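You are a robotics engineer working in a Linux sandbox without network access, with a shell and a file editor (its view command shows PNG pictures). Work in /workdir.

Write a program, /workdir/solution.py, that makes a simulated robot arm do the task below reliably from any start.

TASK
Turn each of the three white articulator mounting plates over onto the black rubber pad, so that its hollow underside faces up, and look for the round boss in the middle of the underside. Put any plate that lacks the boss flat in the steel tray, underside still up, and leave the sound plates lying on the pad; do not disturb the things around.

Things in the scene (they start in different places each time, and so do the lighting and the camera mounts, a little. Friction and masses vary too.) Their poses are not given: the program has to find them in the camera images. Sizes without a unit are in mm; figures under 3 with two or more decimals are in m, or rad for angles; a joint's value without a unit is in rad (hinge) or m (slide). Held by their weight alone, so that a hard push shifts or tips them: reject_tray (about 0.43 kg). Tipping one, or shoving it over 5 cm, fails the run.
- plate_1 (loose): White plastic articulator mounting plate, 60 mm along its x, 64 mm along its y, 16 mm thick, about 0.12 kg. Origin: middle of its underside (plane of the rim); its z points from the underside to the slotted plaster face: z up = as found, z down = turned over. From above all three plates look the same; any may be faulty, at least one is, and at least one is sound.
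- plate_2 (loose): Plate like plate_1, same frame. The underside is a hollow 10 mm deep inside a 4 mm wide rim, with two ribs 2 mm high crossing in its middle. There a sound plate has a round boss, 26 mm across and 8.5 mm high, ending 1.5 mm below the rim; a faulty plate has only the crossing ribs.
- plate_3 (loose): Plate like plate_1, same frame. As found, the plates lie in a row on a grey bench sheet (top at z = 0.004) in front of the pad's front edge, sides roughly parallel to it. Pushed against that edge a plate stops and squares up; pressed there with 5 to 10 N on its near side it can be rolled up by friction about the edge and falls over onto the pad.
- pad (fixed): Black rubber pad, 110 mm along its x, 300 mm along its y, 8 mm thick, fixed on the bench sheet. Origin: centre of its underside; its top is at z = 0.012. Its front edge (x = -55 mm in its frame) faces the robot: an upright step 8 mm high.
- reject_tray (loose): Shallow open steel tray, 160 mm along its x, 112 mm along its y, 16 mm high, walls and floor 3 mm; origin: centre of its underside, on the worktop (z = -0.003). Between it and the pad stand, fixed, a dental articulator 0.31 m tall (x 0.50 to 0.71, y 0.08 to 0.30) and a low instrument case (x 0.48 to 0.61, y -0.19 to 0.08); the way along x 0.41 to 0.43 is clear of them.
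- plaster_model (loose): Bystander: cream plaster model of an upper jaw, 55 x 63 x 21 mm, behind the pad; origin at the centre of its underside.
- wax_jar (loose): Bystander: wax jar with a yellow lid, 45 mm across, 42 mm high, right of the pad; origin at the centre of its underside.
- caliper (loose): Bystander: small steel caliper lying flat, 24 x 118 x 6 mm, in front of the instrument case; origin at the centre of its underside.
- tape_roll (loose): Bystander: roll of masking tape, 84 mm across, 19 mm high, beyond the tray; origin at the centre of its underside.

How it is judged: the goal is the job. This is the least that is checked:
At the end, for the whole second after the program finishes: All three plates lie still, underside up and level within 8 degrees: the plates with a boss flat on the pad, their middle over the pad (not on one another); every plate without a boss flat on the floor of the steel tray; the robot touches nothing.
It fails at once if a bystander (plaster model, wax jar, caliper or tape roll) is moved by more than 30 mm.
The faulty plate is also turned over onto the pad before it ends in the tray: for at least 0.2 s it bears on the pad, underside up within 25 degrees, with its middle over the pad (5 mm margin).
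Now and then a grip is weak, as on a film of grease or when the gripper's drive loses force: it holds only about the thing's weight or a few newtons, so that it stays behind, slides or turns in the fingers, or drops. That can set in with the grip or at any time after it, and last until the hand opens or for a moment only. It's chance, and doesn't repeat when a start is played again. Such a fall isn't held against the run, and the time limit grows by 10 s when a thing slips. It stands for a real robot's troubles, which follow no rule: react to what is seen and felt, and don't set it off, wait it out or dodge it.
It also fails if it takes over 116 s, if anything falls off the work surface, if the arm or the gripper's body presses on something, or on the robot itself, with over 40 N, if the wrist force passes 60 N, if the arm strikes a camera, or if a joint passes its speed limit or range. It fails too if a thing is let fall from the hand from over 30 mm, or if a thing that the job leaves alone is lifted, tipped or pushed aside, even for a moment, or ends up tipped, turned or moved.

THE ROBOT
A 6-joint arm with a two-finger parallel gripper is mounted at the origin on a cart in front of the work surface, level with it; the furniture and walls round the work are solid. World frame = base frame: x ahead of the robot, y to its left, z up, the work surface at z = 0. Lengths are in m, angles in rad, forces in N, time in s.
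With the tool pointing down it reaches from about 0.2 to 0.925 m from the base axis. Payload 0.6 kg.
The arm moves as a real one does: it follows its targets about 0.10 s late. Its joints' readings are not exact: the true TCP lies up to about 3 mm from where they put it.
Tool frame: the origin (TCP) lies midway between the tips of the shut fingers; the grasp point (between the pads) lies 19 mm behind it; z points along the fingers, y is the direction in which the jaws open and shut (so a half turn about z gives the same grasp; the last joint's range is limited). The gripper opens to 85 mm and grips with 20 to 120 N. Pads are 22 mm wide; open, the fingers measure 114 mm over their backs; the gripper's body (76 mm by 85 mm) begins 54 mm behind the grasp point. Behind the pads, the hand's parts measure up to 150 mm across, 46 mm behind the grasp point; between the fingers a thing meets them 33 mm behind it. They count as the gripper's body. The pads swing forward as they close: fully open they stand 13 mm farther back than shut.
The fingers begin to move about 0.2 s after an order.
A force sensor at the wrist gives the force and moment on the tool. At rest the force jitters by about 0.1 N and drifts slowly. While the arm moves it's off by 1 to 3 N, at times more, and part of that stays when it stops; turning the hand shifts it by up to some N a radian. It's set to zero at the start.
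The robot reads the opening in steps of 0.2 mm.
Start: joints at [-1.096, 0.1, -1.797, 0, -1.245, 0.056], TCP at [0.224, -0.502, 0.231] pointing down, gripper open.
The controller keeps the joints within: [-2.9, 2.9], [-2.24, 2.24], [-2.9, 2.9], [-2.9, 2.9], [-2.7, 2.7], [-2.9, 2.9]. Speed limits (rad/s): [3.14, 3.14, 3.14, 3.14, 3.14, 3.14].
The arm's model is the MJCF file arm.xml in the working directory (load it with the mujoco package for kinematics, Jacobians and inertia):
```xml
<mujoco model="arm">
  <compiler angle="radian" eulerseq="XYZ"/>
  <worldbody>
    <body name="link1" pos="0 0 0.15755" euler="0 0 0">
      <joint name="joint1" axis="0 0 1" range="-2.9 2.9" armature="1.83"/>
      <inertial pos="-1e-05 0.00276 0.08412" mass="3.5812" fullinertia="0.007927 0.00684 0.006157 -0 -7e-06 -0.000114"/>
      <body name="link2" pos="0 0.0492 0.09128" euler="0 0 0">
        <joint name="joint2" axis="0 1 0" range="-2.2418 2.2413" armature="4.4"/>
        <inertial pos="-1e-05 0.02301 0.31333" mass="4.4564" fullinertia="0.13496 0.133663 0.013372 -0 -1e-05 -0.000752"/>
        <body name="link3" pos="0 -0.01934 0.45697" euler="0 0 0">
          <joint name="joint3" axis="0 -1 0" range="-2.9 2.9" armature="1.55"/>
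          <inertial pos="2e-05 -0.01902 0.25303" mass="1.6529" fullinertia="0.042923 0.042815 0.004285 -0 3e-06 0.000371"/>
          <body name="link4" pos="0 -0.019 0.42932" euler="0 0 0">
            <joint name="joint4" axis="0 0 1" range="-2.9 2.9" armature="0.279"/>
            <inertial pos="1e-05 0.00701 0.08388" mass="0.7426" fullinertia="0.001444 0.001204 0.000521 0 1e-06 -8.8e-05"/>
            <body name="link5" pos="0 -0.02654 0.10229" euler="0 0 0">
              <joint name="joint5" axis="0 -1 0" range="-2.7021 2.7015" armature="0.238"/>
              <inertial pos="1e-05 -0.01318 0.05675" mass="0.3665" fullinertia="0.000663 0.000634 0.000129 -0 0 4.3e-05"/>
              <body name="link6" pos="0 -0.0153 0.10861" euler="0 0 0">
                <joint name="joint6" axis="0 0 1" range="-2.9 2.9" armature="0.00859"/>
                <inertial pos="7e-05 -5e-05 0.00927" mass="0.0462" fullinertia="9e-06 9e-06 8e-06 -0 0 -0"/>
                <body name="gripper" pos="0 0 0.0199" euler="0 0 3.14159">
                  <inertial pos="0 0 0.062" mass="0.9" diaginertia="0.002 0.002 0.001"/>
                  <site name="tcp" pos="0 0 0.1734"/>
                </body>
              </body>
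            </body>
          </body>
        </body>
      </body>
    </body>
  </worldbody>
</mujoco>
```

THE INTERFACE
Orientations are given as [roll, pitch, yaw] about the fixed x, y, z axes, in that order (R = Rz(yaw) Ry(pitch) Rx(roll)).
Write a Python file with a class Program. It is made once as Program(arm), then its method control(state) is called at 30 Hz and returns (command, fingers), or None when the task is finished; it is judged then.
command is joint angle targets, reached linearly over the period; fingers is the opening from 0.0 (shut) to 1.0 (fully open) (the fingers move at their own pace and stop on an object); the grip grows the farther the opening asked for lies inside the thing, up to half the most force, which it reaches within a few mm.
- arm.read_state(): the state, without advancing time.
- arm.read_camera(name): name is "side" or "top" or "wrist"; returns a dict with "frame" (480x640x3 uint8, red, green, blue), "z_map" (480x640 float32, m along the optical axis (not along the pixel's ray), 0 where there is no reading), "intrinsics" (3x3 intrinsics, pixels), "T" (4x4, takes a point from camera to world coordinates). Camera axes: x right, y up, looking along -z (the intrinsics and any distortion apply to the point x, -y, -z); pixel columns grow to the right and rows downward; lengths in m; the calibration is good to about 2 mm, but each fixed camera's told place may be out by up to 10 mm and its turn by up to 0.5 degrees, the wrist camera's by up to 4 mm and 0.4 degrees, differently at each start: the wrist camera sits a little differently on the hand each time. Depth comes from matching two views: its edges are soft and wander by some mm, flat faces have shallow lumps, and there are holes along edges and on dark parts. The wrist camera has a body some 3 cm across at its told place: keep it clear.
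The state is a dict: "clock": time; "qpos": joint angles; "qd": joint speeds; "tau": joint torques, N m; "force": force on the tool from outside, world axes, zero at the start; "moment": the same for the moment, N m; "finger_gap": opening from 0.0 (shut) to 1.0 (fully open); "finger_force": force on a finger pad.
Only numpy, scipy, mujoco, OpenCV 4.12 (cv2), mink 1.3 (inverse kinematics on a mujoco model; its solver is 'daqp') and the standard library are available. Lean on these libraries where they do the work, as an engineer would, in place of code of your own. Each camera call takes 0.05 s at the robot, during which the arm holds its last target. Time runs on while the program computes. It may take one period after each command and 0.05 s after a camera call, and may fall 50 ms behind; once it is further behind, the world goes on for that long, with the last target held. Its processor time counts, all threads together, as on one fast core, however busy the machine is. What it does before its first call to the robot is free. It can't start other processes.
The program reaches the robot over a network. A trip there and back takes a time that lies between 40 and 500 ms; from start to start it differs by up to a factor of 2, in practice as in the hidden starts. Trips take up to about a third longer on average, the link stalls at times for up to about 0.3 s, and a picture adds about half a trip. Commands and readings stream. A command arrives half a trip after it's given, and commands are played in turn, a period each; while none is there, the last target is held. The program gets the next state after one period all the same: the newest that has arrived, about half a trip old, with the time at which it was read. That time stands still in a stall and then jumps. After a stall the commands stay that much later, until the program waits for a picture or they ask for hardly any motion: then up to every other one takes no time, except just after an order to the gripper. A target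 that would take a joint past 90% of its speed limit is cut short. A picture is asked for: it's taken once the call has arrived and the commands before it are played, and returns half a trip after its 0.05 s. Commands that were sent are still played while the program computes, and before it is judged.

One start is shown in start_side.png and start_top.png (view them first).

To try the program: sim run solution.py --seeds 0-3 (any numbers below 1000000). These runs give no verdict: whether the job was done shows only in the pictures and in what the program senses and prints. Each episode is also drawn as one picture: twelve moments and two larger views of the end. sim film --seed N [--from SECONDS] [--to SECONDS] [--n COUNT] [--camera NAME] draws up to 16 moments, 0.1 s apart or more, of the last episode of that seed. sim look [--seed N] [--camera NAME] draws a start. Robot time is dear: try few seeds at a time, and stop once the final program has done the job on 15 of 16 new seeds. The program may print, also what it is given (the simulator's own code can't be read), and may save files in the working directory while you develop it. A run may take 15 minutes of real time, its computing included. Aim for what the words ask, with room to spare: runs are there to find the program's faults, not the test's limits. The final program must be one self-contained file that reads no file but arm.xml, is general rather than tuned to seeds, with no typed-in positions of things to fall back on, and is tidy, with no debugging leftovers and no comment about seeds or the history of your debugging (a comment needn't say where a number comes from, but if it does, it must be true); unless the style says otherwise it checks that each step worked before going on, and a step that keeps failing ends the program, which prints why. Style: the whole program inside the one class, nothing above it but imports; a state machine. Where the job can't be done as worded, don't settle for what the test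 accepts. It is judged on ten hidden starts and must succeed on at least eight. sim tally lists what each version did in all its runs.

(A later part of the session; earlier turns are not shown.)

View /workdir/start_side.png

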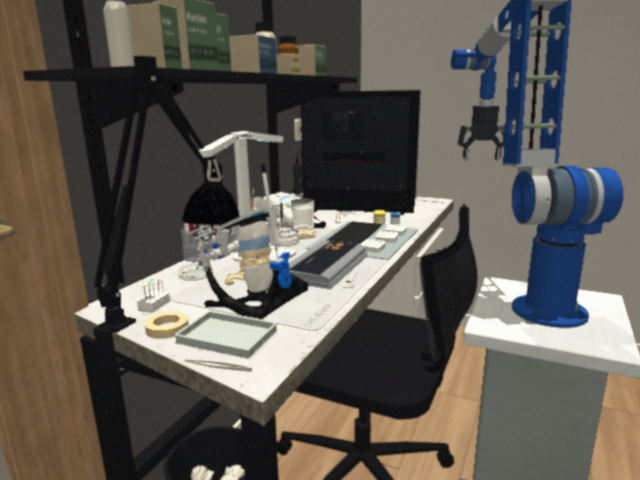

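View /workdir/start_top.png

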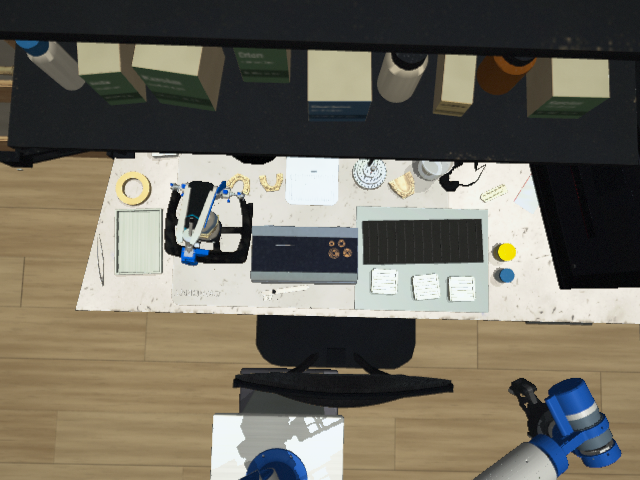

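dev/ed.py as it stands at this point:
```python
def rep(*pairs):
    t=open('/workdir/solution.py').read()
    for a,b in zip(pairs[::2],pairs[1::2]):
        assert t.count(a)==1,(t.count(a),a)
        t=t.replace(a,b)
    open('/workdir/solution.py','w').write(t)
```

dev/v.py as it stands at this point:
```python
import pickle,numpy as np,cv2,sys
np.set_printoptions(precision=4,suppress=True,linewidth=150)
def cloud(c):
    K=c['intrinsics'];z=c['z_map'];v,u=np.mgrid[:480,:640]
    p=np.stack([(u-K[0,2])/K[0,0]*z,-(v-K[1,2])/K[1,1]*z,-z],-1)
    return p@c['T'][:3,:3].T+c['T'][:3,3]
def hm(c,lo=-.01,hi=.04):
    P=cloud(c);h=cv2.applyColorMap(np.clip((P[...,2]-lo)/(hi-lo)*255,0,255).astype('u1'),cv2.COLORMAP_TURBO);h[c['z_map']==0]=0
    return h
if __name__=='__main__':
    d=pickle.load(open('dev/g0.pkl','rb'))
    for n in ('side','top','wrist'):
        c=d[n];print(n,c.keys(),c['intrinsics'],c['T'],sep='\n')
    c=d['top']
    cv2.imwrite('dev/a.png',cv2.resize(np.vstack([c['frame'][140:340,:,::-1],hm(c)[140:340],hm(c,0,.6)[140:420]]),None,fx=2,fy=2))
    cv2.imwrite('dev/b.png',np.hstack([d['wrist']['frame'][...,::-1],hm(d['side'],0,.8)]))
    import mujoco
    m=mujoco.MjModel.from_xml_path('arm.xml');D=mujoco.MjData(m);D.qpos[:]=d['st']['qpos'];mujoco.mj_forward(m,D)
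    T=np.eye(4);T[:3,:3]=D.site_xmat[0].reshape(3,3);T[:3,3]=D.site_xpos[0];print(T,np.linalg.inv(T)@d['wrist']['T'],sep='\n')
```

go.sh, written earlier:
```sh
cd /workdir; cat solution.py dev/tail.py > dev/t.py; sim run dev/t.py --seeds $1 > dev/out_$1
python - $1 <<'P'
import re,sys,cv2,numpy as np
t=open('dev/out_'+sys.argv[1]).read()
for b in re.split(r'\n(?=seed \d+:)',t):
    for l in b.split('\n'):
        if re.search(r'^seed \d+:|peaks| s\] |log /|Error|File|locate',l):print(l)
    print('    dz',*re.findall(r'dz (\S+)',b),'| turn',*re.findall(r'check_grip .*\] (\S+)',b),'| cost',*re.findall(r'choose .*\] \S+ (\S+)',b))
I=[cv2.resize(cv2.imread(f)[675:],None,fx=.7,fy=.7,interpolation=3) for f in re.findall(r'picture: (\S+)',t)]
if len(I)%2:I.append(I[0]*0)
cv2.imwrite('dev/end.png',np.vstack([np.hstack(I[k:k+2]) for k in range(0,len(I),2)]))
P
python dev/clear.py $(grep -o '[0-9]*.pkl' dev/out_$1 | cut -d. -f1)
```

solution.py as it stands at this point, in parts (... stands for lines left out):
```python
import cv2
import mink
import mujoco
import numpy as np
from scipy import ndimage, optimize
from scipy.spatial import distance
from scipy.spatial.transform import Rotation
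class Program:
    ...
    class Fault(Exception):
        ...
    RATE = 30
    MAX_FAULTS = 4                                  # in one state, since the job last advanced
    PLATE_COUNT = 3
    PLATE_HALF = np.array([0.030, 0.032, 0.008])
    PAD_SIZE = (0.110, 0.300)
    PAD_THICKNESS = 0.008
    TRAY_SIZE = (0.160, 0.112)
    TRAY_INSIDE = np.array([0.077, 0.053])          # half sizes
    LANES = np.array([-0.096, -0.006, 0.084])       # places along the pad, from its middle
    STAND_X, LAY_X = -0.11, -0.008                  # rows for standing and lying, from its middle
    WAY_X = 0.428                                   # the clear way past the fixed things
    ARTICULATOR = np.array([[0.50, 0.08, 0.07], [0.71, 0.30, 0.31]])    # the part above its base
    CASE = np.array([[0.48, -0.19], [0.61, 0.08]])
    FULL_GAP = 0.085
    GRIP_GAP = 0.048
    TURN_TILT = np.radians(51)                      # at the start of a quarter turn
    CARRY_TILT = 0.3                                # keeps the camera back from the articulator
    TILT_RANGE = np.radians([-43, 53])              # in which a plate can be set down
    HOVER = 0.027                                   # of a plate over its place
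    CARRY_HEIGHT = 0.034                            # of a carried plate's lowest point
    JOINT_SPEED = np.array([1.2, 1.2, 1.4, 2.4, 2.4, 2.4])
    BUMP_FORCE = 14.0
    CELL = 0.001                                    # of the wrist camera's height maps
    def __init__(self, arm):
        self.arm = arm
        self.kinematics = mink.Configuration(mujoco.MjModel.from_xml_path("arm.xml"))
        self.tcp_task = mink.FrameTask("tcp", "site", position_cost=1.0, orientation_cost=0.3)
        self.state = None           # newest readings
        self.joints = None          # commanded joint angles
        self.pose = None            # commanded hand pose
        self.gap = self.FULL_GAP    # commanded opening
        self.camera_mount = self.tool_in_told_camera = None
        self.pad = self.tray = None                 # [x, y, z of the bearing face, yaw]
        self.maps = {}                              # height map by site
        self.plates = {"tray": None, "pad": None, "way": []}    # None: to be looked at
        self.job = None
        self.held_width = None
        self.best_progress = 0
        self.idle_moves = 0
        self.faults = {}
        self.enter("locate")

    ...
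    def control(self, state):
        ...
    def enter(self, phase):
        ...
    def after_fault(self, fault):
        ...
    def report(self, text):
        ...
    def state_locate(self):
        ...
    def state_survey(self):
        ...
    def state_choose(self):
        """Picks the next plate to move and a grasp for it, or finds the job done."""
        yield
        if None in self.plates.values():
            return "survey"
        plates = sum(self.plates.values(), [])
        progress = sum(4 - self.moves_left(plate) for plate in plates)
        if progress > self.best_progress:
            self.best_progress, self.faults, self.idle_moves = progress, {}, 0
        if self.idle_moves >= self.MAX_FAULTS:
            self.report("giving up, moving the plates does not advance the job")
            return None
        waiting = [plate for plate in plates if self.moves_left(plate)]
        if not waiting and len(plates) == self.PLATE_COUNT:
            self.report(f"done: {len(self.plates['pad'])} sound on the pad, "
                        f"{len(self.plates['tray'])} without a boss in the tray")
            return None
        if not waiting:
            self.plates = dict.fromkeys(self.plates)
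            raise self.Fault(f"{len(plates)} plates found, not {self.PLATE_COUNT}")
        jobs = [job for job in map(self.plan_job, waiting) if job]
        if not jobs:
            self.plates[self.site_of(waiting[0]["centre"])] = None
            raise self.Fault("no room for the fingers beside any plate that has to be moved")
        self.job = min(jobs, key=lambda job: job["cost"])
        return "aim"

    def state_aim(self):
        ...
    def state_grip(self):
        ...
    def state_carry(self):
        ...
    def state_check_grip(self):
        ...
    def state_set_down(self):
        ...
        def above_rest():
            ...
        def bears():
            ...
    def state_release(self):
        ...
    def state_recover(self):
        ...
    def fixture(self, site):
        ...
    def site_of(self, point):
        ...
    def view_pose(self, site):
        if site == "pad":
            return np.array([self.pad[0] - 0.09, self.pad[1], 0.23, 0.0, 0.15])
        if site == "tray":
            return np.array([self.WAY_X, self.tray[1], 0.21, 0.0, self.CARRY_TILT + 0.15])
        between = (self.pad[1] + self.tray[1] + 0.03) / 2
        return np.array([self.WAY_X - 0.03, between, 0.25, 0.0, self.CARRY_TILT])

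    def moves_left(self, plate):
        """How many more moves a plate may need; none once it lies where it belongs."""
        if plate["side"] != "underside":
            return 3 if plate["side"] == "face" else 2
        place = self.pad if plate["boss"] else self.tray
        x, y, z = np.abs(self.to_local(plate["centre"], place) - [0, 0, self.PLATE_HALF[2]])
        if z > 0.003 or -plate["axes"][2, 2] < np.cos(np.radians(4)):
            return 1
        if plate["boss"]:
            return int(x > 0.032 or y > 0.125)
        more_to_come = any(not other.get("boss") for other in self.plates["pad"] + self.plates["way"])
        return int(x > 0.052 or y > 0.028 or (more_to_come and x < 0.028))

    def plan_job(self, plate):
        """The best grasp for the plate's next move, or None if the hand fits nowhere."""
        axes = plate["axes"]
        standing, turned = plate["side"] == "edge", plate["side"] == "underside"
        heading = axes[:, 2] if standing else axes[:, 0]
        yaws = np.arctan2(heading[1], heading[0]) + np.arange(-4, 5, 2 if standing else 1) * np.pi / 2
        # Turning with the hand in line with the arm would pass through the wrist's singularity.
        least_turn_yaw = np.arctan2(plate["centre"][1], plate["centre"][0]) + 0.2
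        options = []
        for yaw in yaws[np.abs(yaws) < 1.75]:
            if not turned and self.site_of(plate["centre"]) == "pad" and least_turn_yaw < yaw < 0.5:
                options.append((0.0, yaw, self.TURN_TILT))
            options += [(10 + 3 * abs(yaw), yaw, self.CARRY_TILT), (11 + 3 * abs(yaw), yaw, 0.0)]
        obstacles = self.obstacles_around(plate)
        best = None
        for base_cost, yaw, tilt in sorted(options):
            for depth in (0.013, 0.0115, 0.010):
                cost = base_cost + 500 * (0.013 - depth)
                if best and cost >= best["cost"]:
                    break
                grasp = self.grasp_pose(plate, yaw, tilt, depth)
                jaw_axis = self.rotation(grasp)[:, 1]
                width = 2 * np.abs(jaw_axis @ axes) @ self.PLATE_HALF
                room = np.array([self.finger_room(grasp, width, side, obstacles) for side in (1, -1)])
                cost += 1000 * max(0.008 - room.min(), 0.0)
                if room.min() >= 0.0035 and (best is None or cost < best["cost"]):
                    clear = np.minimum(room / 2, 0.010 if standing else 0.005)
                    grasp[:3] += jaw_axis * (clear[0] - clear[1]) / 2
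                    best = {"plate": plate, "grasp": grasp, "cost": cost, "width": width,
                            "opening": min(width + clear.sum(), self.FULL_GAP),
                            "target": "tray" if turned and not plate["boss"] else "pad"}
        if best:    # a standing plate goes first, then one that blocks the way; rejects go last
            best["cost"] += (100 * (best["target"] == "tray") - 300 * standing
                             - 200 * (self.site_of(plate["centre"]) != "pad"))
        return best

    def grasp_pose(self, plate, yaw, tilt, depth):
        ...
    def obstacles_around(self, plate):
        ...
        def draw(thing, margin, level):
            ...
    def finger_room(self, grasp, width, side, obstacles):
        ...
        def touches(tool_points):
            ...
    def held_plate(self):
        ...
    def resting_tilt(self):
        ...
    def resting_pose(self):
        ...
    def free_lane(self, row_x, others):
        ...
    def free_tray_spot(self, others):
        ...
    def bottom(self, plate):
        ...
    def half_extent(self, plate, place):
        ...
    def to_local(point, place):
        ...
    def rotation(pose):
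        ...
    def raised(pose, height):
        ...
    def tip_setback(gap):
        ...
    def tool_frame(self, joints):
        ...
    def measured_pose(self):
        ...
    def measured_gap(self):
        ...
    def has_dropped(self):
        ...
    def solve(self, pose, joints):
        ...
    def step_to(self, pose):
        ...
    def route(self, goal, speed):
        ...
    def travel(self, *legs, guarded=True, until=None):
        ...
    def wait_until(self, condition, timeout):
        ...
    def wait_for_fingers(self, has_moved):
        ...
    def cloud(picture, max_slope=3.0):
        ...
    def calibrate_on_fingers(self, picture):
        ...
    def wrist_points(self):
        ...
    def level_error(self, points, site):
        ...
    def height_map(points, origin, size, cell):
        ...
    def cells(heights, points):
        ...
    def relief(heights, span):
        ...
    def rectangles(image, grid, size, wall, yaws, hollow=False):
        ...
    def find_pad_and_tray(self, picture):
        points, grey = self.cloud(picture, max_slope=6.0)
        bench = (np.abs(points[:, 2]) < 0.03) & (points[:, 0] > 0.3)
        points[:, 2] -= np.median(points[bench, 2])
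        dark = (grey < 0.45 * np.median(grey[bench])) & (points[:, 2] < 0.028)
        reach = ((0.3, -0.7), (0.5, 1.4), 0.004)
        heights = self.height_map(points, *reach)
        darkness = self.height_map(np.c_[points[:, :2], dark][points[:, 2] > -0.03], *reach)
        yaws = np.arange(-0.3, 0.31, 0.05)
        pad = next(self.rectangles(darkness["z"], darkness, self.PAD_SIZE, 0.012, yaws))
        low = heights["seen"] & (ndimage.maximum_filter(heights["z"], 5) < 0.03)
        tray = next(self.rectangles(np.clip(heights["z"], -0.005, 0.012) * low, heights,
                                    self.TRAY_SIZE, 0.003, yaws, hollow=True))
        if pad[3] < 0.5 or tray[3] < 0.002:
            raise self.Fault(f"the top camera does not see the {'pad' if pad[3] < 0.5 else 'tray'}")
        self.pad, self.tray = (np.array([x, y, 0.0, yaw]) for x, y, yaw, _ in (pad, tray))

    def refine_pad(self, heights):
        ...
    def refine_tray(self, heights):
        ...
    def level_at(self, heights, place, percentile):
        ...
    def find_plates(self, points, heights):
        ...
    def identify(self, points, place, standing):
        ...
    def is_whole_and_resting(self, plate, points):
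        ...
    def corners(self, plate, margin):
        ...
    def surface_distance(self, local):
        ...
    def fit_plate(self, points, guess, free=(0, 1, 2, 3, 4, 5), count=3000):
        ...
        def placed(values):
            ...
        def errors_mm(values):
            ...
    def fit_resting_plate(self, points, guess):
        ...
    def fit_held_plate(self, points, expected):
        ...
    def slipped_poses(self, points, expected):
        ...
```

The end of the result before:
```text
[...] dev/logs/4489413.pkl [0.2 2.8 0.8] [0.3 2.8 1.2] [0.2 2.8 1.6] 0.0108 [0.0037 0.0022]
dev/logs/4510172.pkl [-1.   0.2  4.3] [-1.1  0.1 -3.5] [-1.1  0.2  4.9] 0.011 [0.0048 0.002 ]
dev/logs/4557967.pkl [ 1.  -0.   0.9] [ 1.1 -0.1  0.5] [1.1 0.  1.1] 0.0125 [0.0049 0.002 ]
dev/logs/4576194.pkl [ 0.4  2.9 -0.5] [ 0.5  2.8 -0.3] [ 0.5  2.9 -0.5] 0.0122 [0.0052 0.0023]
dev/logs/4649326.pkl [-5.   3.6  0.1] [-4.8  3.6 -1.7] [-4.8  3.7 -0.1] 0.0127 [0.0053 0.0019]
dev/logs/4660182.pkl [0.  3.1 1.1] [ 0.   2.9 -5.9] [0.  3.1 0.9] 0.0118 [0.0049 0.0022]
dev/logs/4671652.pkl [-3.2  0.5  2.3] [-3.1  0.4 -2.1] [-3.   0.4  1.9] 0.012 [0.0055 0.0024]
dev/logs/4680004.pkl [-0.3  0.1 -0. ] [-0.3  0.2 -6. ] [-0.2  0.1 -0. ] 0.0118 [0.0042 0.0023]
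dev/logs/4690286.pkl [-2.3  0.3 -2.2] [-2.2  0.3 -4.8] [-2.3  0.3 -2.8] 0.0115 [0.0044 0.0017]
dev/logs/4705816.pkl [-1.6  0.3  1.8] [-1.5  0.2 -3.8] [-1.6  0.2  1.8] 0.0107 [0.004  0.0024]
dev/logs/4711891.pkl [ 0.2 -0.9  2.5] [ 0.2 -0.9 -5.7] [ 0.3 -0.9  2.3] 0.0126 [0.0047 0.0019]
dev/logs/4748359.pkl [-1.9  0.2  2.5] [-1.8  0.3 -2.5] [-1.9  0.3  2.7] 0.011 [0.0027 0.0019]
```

```bash
cd /workdir; PYTHONPATH=dev python - <<'E'
from ed import rep
t=open('solution.py').read()
def sec(a,b): return t[t.index(a):t.index(b)]
rep(sec('        low = heights["seen"]','        if pad[3] < 0.5'),'''        low = heights["seen"] & (ndimage.maximum_filter(heights["z"], 3) < 0.03)
        ridges = np.clip(heights["z"] - ndimage.median_filter(heights["z"], 9), -0.004, 0.012) * low
        outlines = self.rectangles(ridges, heights, self.TRAY_SIZE, 0.003, yaws, hollow=True)
        tray = next(found for found in outlines if found[1] > self.ARTICULATOR[1, 1] or found[3] < 0.002)
''')
E
python - <<'E'
import sys,glob,time;sys.path[:0]=['dev','.']
from v import *
from solution import *
import itertools
class Q(Program):
    def rectangles(s,*a,**k):
        r=list(itertools.islice(Program.rectangles(*a,**k),22));s.sc=[q[3] for q in r if q[1]>.3][:2];return iter(r)
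s=Q(None)
for f in sorted(glob.glob('dev/logs/*_00.pic')):
    s.find_pad_and_tray(pickle.load(open(f,'rb')));print(s.tray,np.array(s.sc))
E
cp dev/tail.py dev/tail0.py; cat >> dev/tail.py <<'E'
_Q=Program
class Program(_Q):
    # pretend that only the first sound plate seen is sound, so that two go to the tray
    keep=None
    def identify(s,*a,**k):
        p=super().identify(*a,**k)
        if p and p.get('boss'):
            if s.keep is None:s.keep=p['centre']
            p['boss']=bool(np.linalg.norm(p['centre']-s.keep)<.03)
        return p
E
bash dev/go.sh 23-24; cp dev/tail0.py dev/tail.py
```

View /workdir/dev/end.png

```text
[ 0.544  0.352  0.    -0.05 ] [0.0031 0.0017]
[0.524 0.36  0.    0.1  ] [0.0034 0.0021]
[ 0.552  0.348  0.    -0.1  ] [0.0035 0.002 ]
[ 0.504  0.356  0.    -0.   ] [0.0034 0.0021]
[0.5   0.368 0.    0.1  ] [0.0038 0.002 ]
[0.496 0.372 0.    0.05 ] [0.0038 0.002 ]
[ 0.496  0.376  0.    -0.   ] [0.0036 0.002 ]
[ 0.508  0.372  0.    -0.   ] [0.0042 0.0021]
[ 0.52  0.36  0.   -0.05] [0.0034 0.0019]
[0.528 0.364 0.    0.05 ] [0.0035 0.002 ]
[ 0.496  0.34   0.    -0.   ] [0.0037 0.0021]
[ 0.548  0.364  0.    -0.   ] [0.0034 0.002 ]
[ 0.524  0.352  0.    -0.   ] [0.0033 0.0016]
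seed 23: ran (103.04 s, 2.53 s of it while the program computed)
  peaks (forces smoothed over 0.04 s; joint_speed as a share of its limit): {'wrist_N': 18.15, 'joint_speed': 0.76}
    0.0 locate F0 [ 0.592 -0.352  0.    -0.05 ] [ 0.552  0.348  0.    -0.1  ] [ 0.0789 -0.0038 -0.1379]
    [ 28.3 s] 'carry' failed: the plate slipped out of the fingers
    [101.5 s] done: 1 sound on the pad, 2 without a boss in the tray
    log /workdir/dev/logs/4510172.pkl
    dz -0.1 0.0 -0.2 -0.0 -0.1 -0.2 -0.0 0.4 0.3 | turn -0.1 -0.4 -0.0 -0.1 -0.0 -0.2 -0.1 -0.1 -0.0 | cost 0.0 -300.0 0.75 0.0 -300.0 14.34 0.0 -300.0 110.08 110.13
seed 24: ran (82.43 s, 1.87 s of it while the program computed)
  peaks (forces smoothed over 0.04 s; joint_speed as a share of its limit): {'wrist_N': 13.76, 'joint_speed': 0.76}
    0.0 locate F0 [ 0.58  -0.336  0.    -0.   ] [0.496 0.372 0.    0.05 ] [ 0.0752 -0.0005 -0.1431]
    [ 80.9 s] done: 1 sound on the pad, 2 without a boss in the tray
    log /workdir/dev/logs/4649326.pkl
    dz -1.4 -1.7 -1.3 -1.2 -1.6 -1.3 -0.7 -0.9 | turn -0.0 -2.3 0.1 -0.0 -0.1 -0.4 0.0 0.0 | cost 0.0 -300.0 2.75 -300.0 0.0 -300.0 110.05 110.07
4510172 wrist 41 l5 33 fore 99 body 10((0.55, -0.18, 0.04), 61) cam 24((0.59, -0.13, 0.03), 74)
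4649326 wrist 37 l5 31 fore 99 body 23((0.53, -0.18, 0.04), 14) cam 25((0.57, -0.13, 0.04), 21)
```

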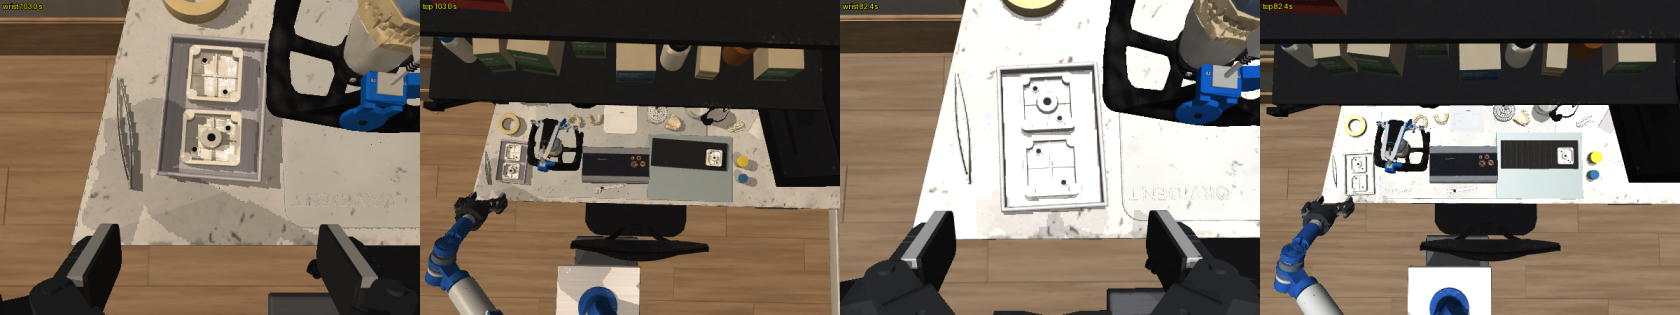

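```bash
cd /workdir; PYTHONPATH=dev python - <<'E'
from ed import rep
t=open('solution.py').read()
def sec(a,b): return t[t.index(a):t.index(b)]
rep(sec('    def moves_left','    def plan_job'),'''    def target_of(self, plate):
        """A plate goes to the tray only after all have been seen lying turned over on the pad."""
        return "tray" if self.inspected and plate.get("boss") is False else "pad"

    def lies_well(self, plate, site):
        """Whether the plate lies underside up, flat and well within the pad or the tray."""
        x, y, z = np.abs(self.to_local(plate["centre"], self.fixture(site)) - [0, 0, self.PLATE_HALF[2]])
        if z > 0.003 or -plate["axes"][2, 2] < np.cos(np.radians(4)):
            return False
        if site == "pad":
            return x < 0.028 and y < 0.122
        more_to_come = any(not other.get("boss") for other in self.plates["pad"] + self.plates["way"])
        return x < 0.052 and y < 0.028 and not (more_to_come and x < 0.028)

    def moves_left(self, plate):
        if plate["side"] == "underside":
            return 0 if self.lies_well(plate, self.target_of(plate)) else 1
        return 3 if plate["side"] == "face" else 2

''','''        progress = sum(4 - self.moves_left(plate) for plate in plates)
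''','''        if sum(self.lies_well(plate, "pad") for plate in plates) == self.PLATE_COUNT:
            self.inspected = True
        progress = sum(4 - self.moves_left(plate) for plate in plates) + 3 * self.inspected
''','''        self.job = None
''','''        self.inspected = False
        self.job = None
''','"tray" if turned and not plate["boss"] else "pad"}','self.target_of(plate)}',
sec('        if best:    # a standing','        return best\n'),'''        if best:    # a standing plate goes first, then one that has strayed
            best["cost"] -= 200 * standing + 100 * (self.site_of(plate["centre"]) != "pad")
''','self.pad[0] - 0.09, self.pad[1], 0.23','self.pad[0] - 0.105, self.pad[1], 0.265')
E
cat > dev/drop.py <<'E'
_Q=Program
class Program(_Q):
    CARRY_HEIGHT=.02
    HOVER=.02
    k=0;n=0
    def control(s,st):
        r=super().control(st)
        if r is None:return r
        if s.phase=='carry' and s.k<len(TRIG) and s.n==0 and TRIG[s.k](s,s.pose):
            s.k+=1;s.n=8;s.report('TEST DROP %s'%s.pose)
        if s.n: s.n-=1;return r[0],.9
        return r
E
cat dev/tail0.py dev/drop.py - > dev/tail.py <<'E'
TRIG=[lambda s,p:s.job['plate']['side']=='edge' and p[4]<0.05, lambda s,p:s.job['target']=='tray' and p[1]>.05, lambda s,p:s.job['target']=='tray' and p[1]>.235]
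E
bash dev/go.sh 22; cp dev/end.png dev/a.png; grep -A4 'survey F' dev/out_22 | grep -E 'survey|nz'
cat dev/tail0.py dev/drop.py - > dev/tail.py <<'E'
TRIG=[lambda s,p:s.job['plate']['side']=='face' and p[4]<-0.3, lambda s,p:s.job['plate']['side']=='edge' and p[4]<0.5, lambda s,p:s.job['target']=='tray' and p[1]>-.12]
E
bash dev/go.sh 20; grep -A4 'survey F' dev/out_20 | grep -E 'survey|nz'; cp dev/tail0.py dev/tail.py
```

```text
seed 22: ran (84.37 s, 2.93 s of it while the program computed)
  peaks (forces smoothed over 0.04 s; joint_speed as a share of its limit): {'wrist_N': 13.43, 'joint_speed': 0.77}
    0.0 locate F0 [ 0.584 -0.352  0.    -0.   ] [ 0.52  0.36  0.   -0.05] [ 0.0797 -0.0039 -0.1429]
    [ 17.1 s] TEST DROP [ 0.54   -0.4533  0.038   0.9246 -0.006 ]
    [ 18.1 s] 'set_down' failed: the plate slipped out of the fingers
    [ 60.5 s] TEST DROP [0.428  0.0573 0.024  0.     0.3   ]
    [ 61.0 s] TEST DROP [0.428  0.2373 0.024  0.     0.3   ]
    [ 61.4 s] 'carry' failed: the plate slipped out of the fingers
    [ 66.5 s] 'choose' failed: 2 plates found, not 3
    [ 82.9 s] done: 2 sound on the pad, 1 without a boss in the tray
    log /workdir/dev/logs/4680004.pkl
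    dz -0.8 7.5 -0.5 -0.3 -0.6 -0.4 -0.2 | turn 0.2 -0.3 -0.0 -0.1 0.1 -4.7 -0.0 | cost 0.0 -200.0 0.0 -200.0 0.0 -200.0 12.23 -89.83
4680004 wrist 37 l5 28((0.25, -0.38, 0.13), 41) fore 72 body 26((0.58, -0.18, 0.03), 53) cam 30
    3.3 survey F4 (array([ 0.584, -0.352,  0.   , -0.   ]), array([ 0.52  ,  0.358 , -0.0005, -0.05  ]))
    6.0 survey F4 (array([ 0.587 , -0.35  ,  0.0119,  0.03  ]), array([ 0.52  ,  0.358 , -0.0005, -0.05  ]))
          face None [ 0.4797 -0.4497  0.0115] yaw 6.3 nz 1.000 m 1.00 0.13
          face None [ 0.4679 -0.3525  0.011 ] yaw 6.7 nz 1.000 m 0.99 0.15
          face None [ 0.4751 -0.2507  0.0105] yaw -8.1 nz 1.000 m 0.99 0.14
    21.3 survey F5 (array([ 0.587 , -0.35  ,  0.0119,  0.03  ]), array([ 0.52  ,  0.358 , -0.0005, -0.05  ]))
          underside False [ 0.5634 -0.445   0.02  ] yaw -106.8 nz -1.000 m 0.99 0.20
          face None [ 0.4748 -0.2513  0.0105] yaw -7.7 nz 1.000 m 1.00 0.14
          face None [ 0.468  -0.3524  0.0109] yaw 6.6 nz 1.000 m 0.99 0.16
    38.0 survey F4 (array([ 0.587 , -0.35  ,  0.0119,  0.03  ]), array([ 0.52  ,  0.358 , -0.0005, -0.05  ]))
          underside False [ 0.5909 -0.4488  0.0202] yaw -131.6 nz -1.000 m 0.99 0.20
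          underside True [ 0.5807 -0.3491  0.0198] yaw -87.1 nz -1.000 m 0.99 0.19
          face None [ 0.4681 -0.3517  0.0109] yaw 6.1 nz 1.000 m 0.99 0.16
    54.8 survey F5 (array([ 0.587 , -0.35  ,  0.0119,  0.03  ]), array([ 0.52  ,  0.358 , -0.0005, -0.05  ]))
          underside True [ 0.6046 -0.3472  0.0198] yaw -123.0 nz -1.000 m 0.99 0.19
          underside False [ 0.5909 -0.4485  0.0203] yaw -132.6 nz -1.000 m 0.99 0.19
          underside True [ 0.5776 -0.2624  0.0194] yaw -88.1 nz -1.000 m 0.99 0.19
    63.7 survey F4 (array([ 0.587 , -0.35  ,  0.0119,  0.03  ]), array([ 0.52  ,  0.358 , -0.0005, -0.05  ]))
    66.3 survey F5 (array([ 0.587 , -0.35  ,  0.0119,  0.03  ]), array([ 0.52  ,  0.358 , -0.0005, -0.05  ]))
          underside True [ 0.6052 -0.3479  0.0199] yaw -121.9 nz -1.000 m 0.99 0.18
          underside True [ 0.5773 -0.2625  0.0194] yaw -89.1 nz -1.000 m 0.99 0.19
    69.0 survey F5 (array([ 0.587 , -0.35  ,  0.0119,  0.03  ]), array([ 0.52  ,  0.358 , -0.0005, -0.05  ]))
    71.6 survey F5 (array([ 0.587 , -0.35  ,  0.0119,  0.03  ]), array([ 0.52  ,  0.358 , -0.0005, -0.05  ]))
          underside True [ 0.605  -0.3479  0.0199] yaw -122.3 nz -1.000 m 1.00 0.18
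          underside True [ 0.5778 -0.2624  0.0194] yaw -87.8 nz -1.000 m 0.99 0.19
    73.5 survey F5 (array([ 0.587 , -0.35  ,  0.0119,  0.03  ]), array([ 0.52  ,  0.358 , -0.0005, -0.05  ]))
          underside False [0.4224 0.1103 0.0067] yaw -93.3 nz -1.000 m 0.99 0.21
    82.6 survey F5 (array([ 0.587 , -0.35  ,  0.0119,  0.03  ]), array([ 0.52  ,  0.358 , -0.0005, -0.05  ]))
          underside False [0.5572 0.357  0.0076] yaw -94.5 nz -1.000 m 1.00 0.18
seed 20: ran (68.18 s, 3.52 s of it while the program computed)
  peaks (forces smoothed over 0.04 s; joint_speed as a share of its limit): {'wrist_N': 9.54, 'joint_speed': 0.76}
    0.0 locate F0 [ 0.6  -0.36  0.   -0.  ] [ 0.524  0.352  0.    -0.   ] [ 0.0782 -0.0037 -0.1403]
    [ 10.4 s] TEST DROP [ 0.4933 -0.445   0.0416  0.0004 -0.3666]
    [ 11.3 s] 'set_down' failed: the plate slipped out of the fingers
    [ 25.4 s] TEST DROP [ 0.5184 -0.3587  0.0386  0.4195  0.4729]
    [ 26.7 s] 'check_grip' failed: the plate has turned in the fingers and needs another place
    [ 46.9 s] 'choose' failed: 1 plates found, not 3
    [ 53.9 s] 'choose' failed: 1 plates found, not 3
    [ 60.3 s] 'choose' failed: 1 plates found, not 3
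    [ 66.7 s] giving up, 'choose' keeps failing: 1 plates found, not 3
    log /workdir/dev/logs/4748359.pkl
    dz 5.7 0.1 0.0 0.2 | turn -10.9 0.1 61.9 -0.0 0.3 | cost 0.0 0.0 -200.0 0.75 -200.0
4748359 wrist 44 l5 48 fore 69 body 20((0.48, -0.18, 0.03), 33) cam 23((0.59, -0.13, 0.03), 45)
    3.4 survey F7 (array([ 0.6 , -0.36,  0.  , -0.  ]), array([ 0.532 ,  0.358 , -0.0013,  0.02  ]))
    6.0 survey F7 (array([ 0.599 , -0.35  ,  0.0112, -0.    ]), array([ 0.532 ,  0.358 , -0.0013,  0.02  ]))
          face None [ 0.499  -0.4425  0.0111] yaw 1.9 nz 1.000 m 1.00 0.14
          face None [ 0.5005 -0.2526  0.011 ] yaw -5.6 nz 1.000 m 0.99 0.14
          face None [ 0.496  -0.3483  0.0111] yaw -4.7 nz 1.000 m 1.00 0.14
    14.1 survey F8 (array([ 0.599 , -0.35  ,  0.0112, -0.    ]), array([ 0.532 ,  0.358 , -0.0013,  0.02  ]))
          face None [ 0.5004 -0.2523  0.011 ] yaw -4.8 nz 1.000 m 0.99 0.14
          face None [ 0.4962 -0.3496  0.0111] yaw -4.8 nz 1.000 m 0.99 0.15
    29.8 survey F7 (array([ 0.599 , -0.35  ,  0.0112, -0.    ]), array([ 0.532 ,  0.358 , -0.0013,  0.02  ]))
          face None [ 0.5003 -0.2531  0.011 ] yaw -5.2 nz 1.000 m 1.00 0.14
    46.6 survey F7 (array([ 0.599 , -0.35  ,  0.0112, -0.    ]), array([ 0.532 ,  0.358 , -0.0013,  0.02  ]))
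          underside False [ 0.5916 -0.2644  0.0191] yaw -89.0 nz -1.000 m 0.99 0.18
    49.3 survey F7 (array([ 0.599 , -0.35  ,  0.0112, -0.    ]), array([ 0.532 ,  0.358 , -0.0013, -0.    ]))
    51.9 survey F7 (array([ 0.599 , -0.35  ,  0.0112, -0.    ]), array([ 0.532 ,  0.358 , -0.0013, -0.    ]))
          underside False [ 0.5915 -0.2644  0.0191] yaw -89.6 nz -1.000 m 0.99 0.20
    53.7 survey F7 (array([ 0.599 , -0.35  ,  0.0112, -0.    ]), array([ 0.532 ,  0.358 , -0.0013, -0.    ]))
    55.7 survey F7 (array([ 0.599 , -0.35  ,  0.0112, -0.    ]), array([ 0.532 ,  0.358 , -0.0013,  0.02  ]))
    58.3 survey F7 (array([ 0.599 , -0.35  ,  0.0112, -0.    ]), array([ 0.532 ,  0.358 , -0.0013,  0.02  ]))
          underside False [ 0.5919 -0.2646  0.0191] yaw -89.7 nz -1.000 m 0.99 0.19
    60.1 survey F8 (array([ 0.599 , -0.35  ,  0.0112, -0.    ]), array([ 0.532 ,  0.358 , -0.0013,  0.02  ]))
    62.1 survey F6 (array([ 0.599 , -0.35  ,  0.0112, -0.    ]), array([ 0.532 ,  0.358 , -0.0013,  0.02  ]))
    64.6 survey F6 (array([ 0.599 , -0.35  ,  0.0112, -0.    ]), array([ 0.532 ,  0.358 , -0.0013,  0.02  ]))
          underside False [ 0.5915 -0.2648  0.019 ] yaw -90.0 nz -1.000 m 0.99 0.19
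    66.5 survey F7 (array([ 0.599 , -0.35  ,  0.0112, -0.    ]), array([ 0.532 ,  0.358 , -0.0013,  0.02  ]))
```

```bash
cd /workdir; cat > dev/surv.py <<'E'
import sys,glob;sys.path[:0]=['dev','.']
from v import *
I=[]
for a in sys.argv[1:]:
    n,t=a.split(':');fs=sorted(glob.glob('dev/logs/%s_*'%n));L=[pickle.load(open(f,'rb')) for f in fs]
    k=np.argmin([abs(c['st']['clock']-float(t)) for c in L]);c=L[k];print(fs[k],c['phase']);I.append(np.hstack([c['frame'][...,::-1],hm(c,-.005,.07)]))
cv2.imwrite('dev/a.png',np.vstack(I))
E
python dev/surv.py 4748359:46.6 4680004:21.3 4680004:54.8; python - <<'E'
import sys,glob;sys.path[:0]=['dev','.']
from v import *
from solution import Program
s=Program(None)
for ph,st,p,g in pickle.load(open('dev/logs/4680004.pkl','rb'))[::2]:
    if 49<st['clock']<51:s.state=st;print('%.2f'%st['clock'],ph,st['force'].round(1),s.measured_pose())
E
```

View /workdir/dev/a.png

```text
dev/logs/4748359_16.pic survey
dev/logs/4680004_08.pic survey
dev/logs/4680004_18.pic survey
49.05 carry [ 1.9 -0.4  2.4] [ 0.4813 -0.3594  0.0227  0.0307  0.891 ]
49.12 carry [ 1.8 -0.8 -0.7] [ 0.4812 -0.3596  0.0228  0.0295  0.8905]
49.18 carry [ 2.  -0.8 -2. ] [ 0.4807 -0.3599  0.0243  0.0283  0.8889]
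49.26 carry [ 1.1  0.1 -1.7] [ 0.4803 -0.3585  0.0287  0.0341  0.8811]
49.30 carry [ 0.8 -0.4 -0.7] [ 0.4806 -0.3569  0.0316  0.0469  0.8683]
49.39 carry [-0.4 -0.8 -1.6] [ 0.4839 -0.3522  0.036   0.1116  0.8089]
49.45 carry [-0.9 -0.3 -1.6] [ 0.4877 -0.3494  0.0374  0.1712  0.7526]
49.50 carry [ 0.1  0.2 -0.2] [ 0.4915 -0.3469  0.0383  0.2281  0.6983]
49.58 carry [ 1.5 -0.7  0.3] [ 0.4985 -0.3415  0.0392  0.3321  0.5974]
49.65 carry [ 1.3 -0.7 -0.6] [ 0.504  -0.3365  0.039   0.4241  0.506 ]
49.73 carry [ 2.2 -0.6  0.3] [ 0.5105 -0.3304  0.0384  0.5378  0.3914]
49.76 carry [ 2.  -1.3 -0.9] [ 0.5135 -0.3276  0.0381  0.5919  0.3364]
49.84 carry [ 1.6 -1.5  0.9] [ 0.5218 -0.3204  0.0375  0.7353  0.1892]
49.92 carry [0.9 0.2 0.2] [ 0.5297 -0.3138  0.0372  0.872   0.0474]
49.97 carry [ 0.8 -0.1  1.8] [ 0.5354 -0.3092  0.037   0.9644 -0.0487]
50.04 carry [3.4 0.2 0.2] [ 0.5447 -0.302   0.0371  1.1024 -0.1912]
50.09 carry [ 3.4 -0.6 -0.8] [ 0.5506 -0.2972  0.0373  1.1919 -0.2839]
50.17 check_grip [ 3.8  1.6 -1.1] [ 0.559  -0.2901  0.0375  1.3204 -0.4152]
50.66 set_down [ 2.2  0.6 -0.6] [ 0.5767 -0.2729  0.0375  1.5888 -0.6734]
50.66 set_down [ 2.2  0.6 -0.6] [ 0.5767 -0.2729  0.0375  1.5888 -0.6734]
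50.77 set_down [ 2.4  0.5 -0.8] [ 0.5765 -0.2733  0.0373  1.5885 -0.6738]
50.86 set_down [ 1.9  0.7 -0.7] [ 0.5765 -0.2734  0.0372  1.5886 -0.6739]
50.92 set_down [ 2.1  0.5 -0.8] [ 0.5765 -0.2734  0.0371  1.5895 -0.6737]
50.99 set_down [ 1.9  0.3 -0.5] [ 0.5761 -0.2727  0.036   1.5942 -0.6623]
```

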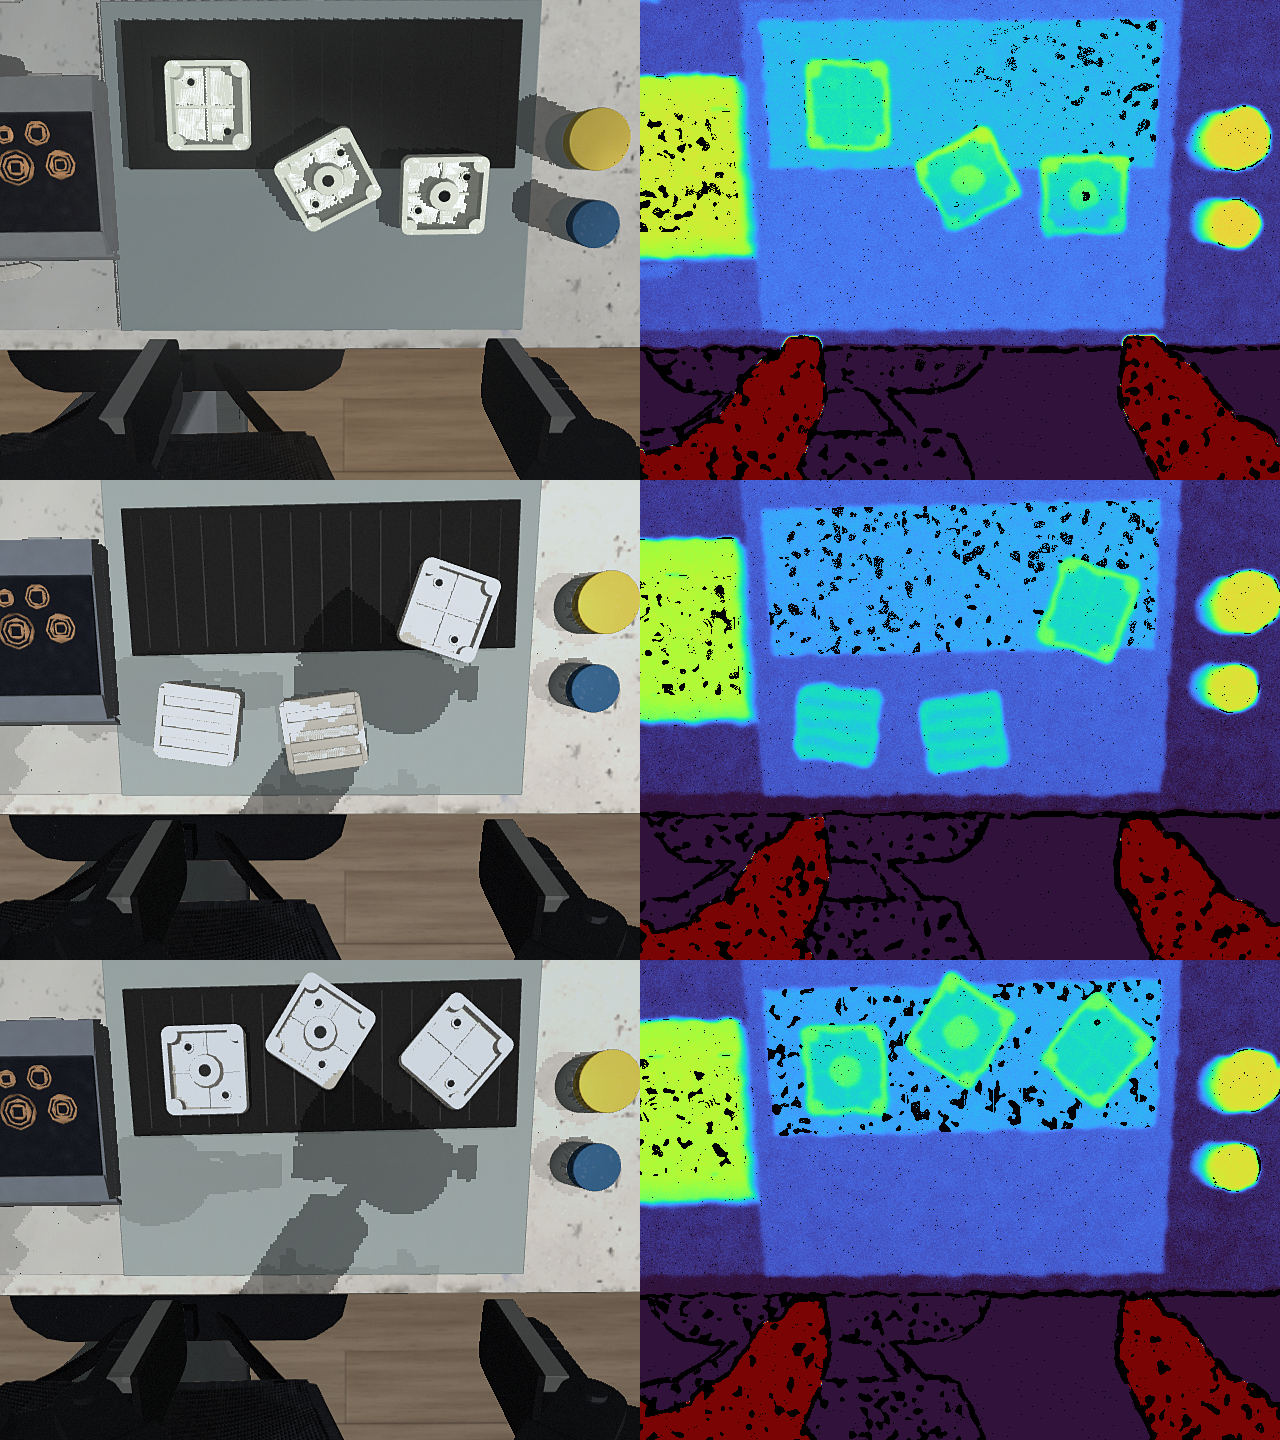

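```bash
cd /workdir; mkdir -p dev/keep; cp dev/logs/4748359_{01,16}.pic dev/keep; cat > dev/det.py <<'E'
import sys,glob,time;sys.path[:0]=['dev','.']
from v import *
from solution import *
class A:
    def read_camera(_,n):return c
    def read_state(_):return c['st']
class Q(Program):
    def rectangles(s,*a,**k):
        for r in Program.rectangles(*a,**k):print(' rect',np.array(r));yield r
    def fit_resting_plate(s,*a):
        f=super().fit_resting_plate(*a);print('    fit',f['centre'],f['axes'][2],round(f['misfit'],2));return f
    def is_whole_and_resting(s,*a):
        r=super().is_whole_and_resting(*a);print('    whole',r);return r
s=Q(A())
for f in sys.argv[1:]:
    c=pickle.load(open(f[:-6]+'01.pic','rb'));s.state=c['st'];s.calibrate_on_fingers(c);c=pickle.load(open(f,'rb'))
    P=s.wrist_points()[0];H=s.height_map(P,c['pose'][:2]-[.17,.25],(.42,.5),.001)
    print([(p['side'],p.get('boss'),p['centre']) for p in s.find_plates(P,H)])
E
python dev/det.py dev/keep/4748359_16.pic
```

```text
 rect [ 0.324  -0.6    -1.5708  0.    ]
 rect [ 0.524  -0.444   0.0146  0.9593]
    fit [ 0.5275 -0.4431  0.0164] [ 0.157   0.0006 -0.9876] 0.42
    fit [ 0.5266 -0.4431  0.0162] [-0.0022 -0.1499 -0.9887] 0.41
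 rect [ 0.536  -0.354   0.5146  0.9565]
    fit [ 0.5388 -0.3537  0.018 ] [ 0.1324  0.0664 -0.989 ] 0.54
    fit [ 0.5386 -0.3536  0.0179] [ 0.071  -0.1263 -0.9894] 0.55
 rect [ 0.592  -0.264   0.0146  0.9367]
    fit [ 0.5909 -0.2657  0.0191] [-0.0085  0.0034 -1.    ] 0.23
    fit [ 0.5915 -0.2642  0.0191] [ 0.0052  0.0086 -0.9999] 0.18
    whole True
 rect [ 0.582  -0.156   0.0146  0.3894]
[('underside', False, array([ 0.5915, -0.2642,  0.0191]))]
```

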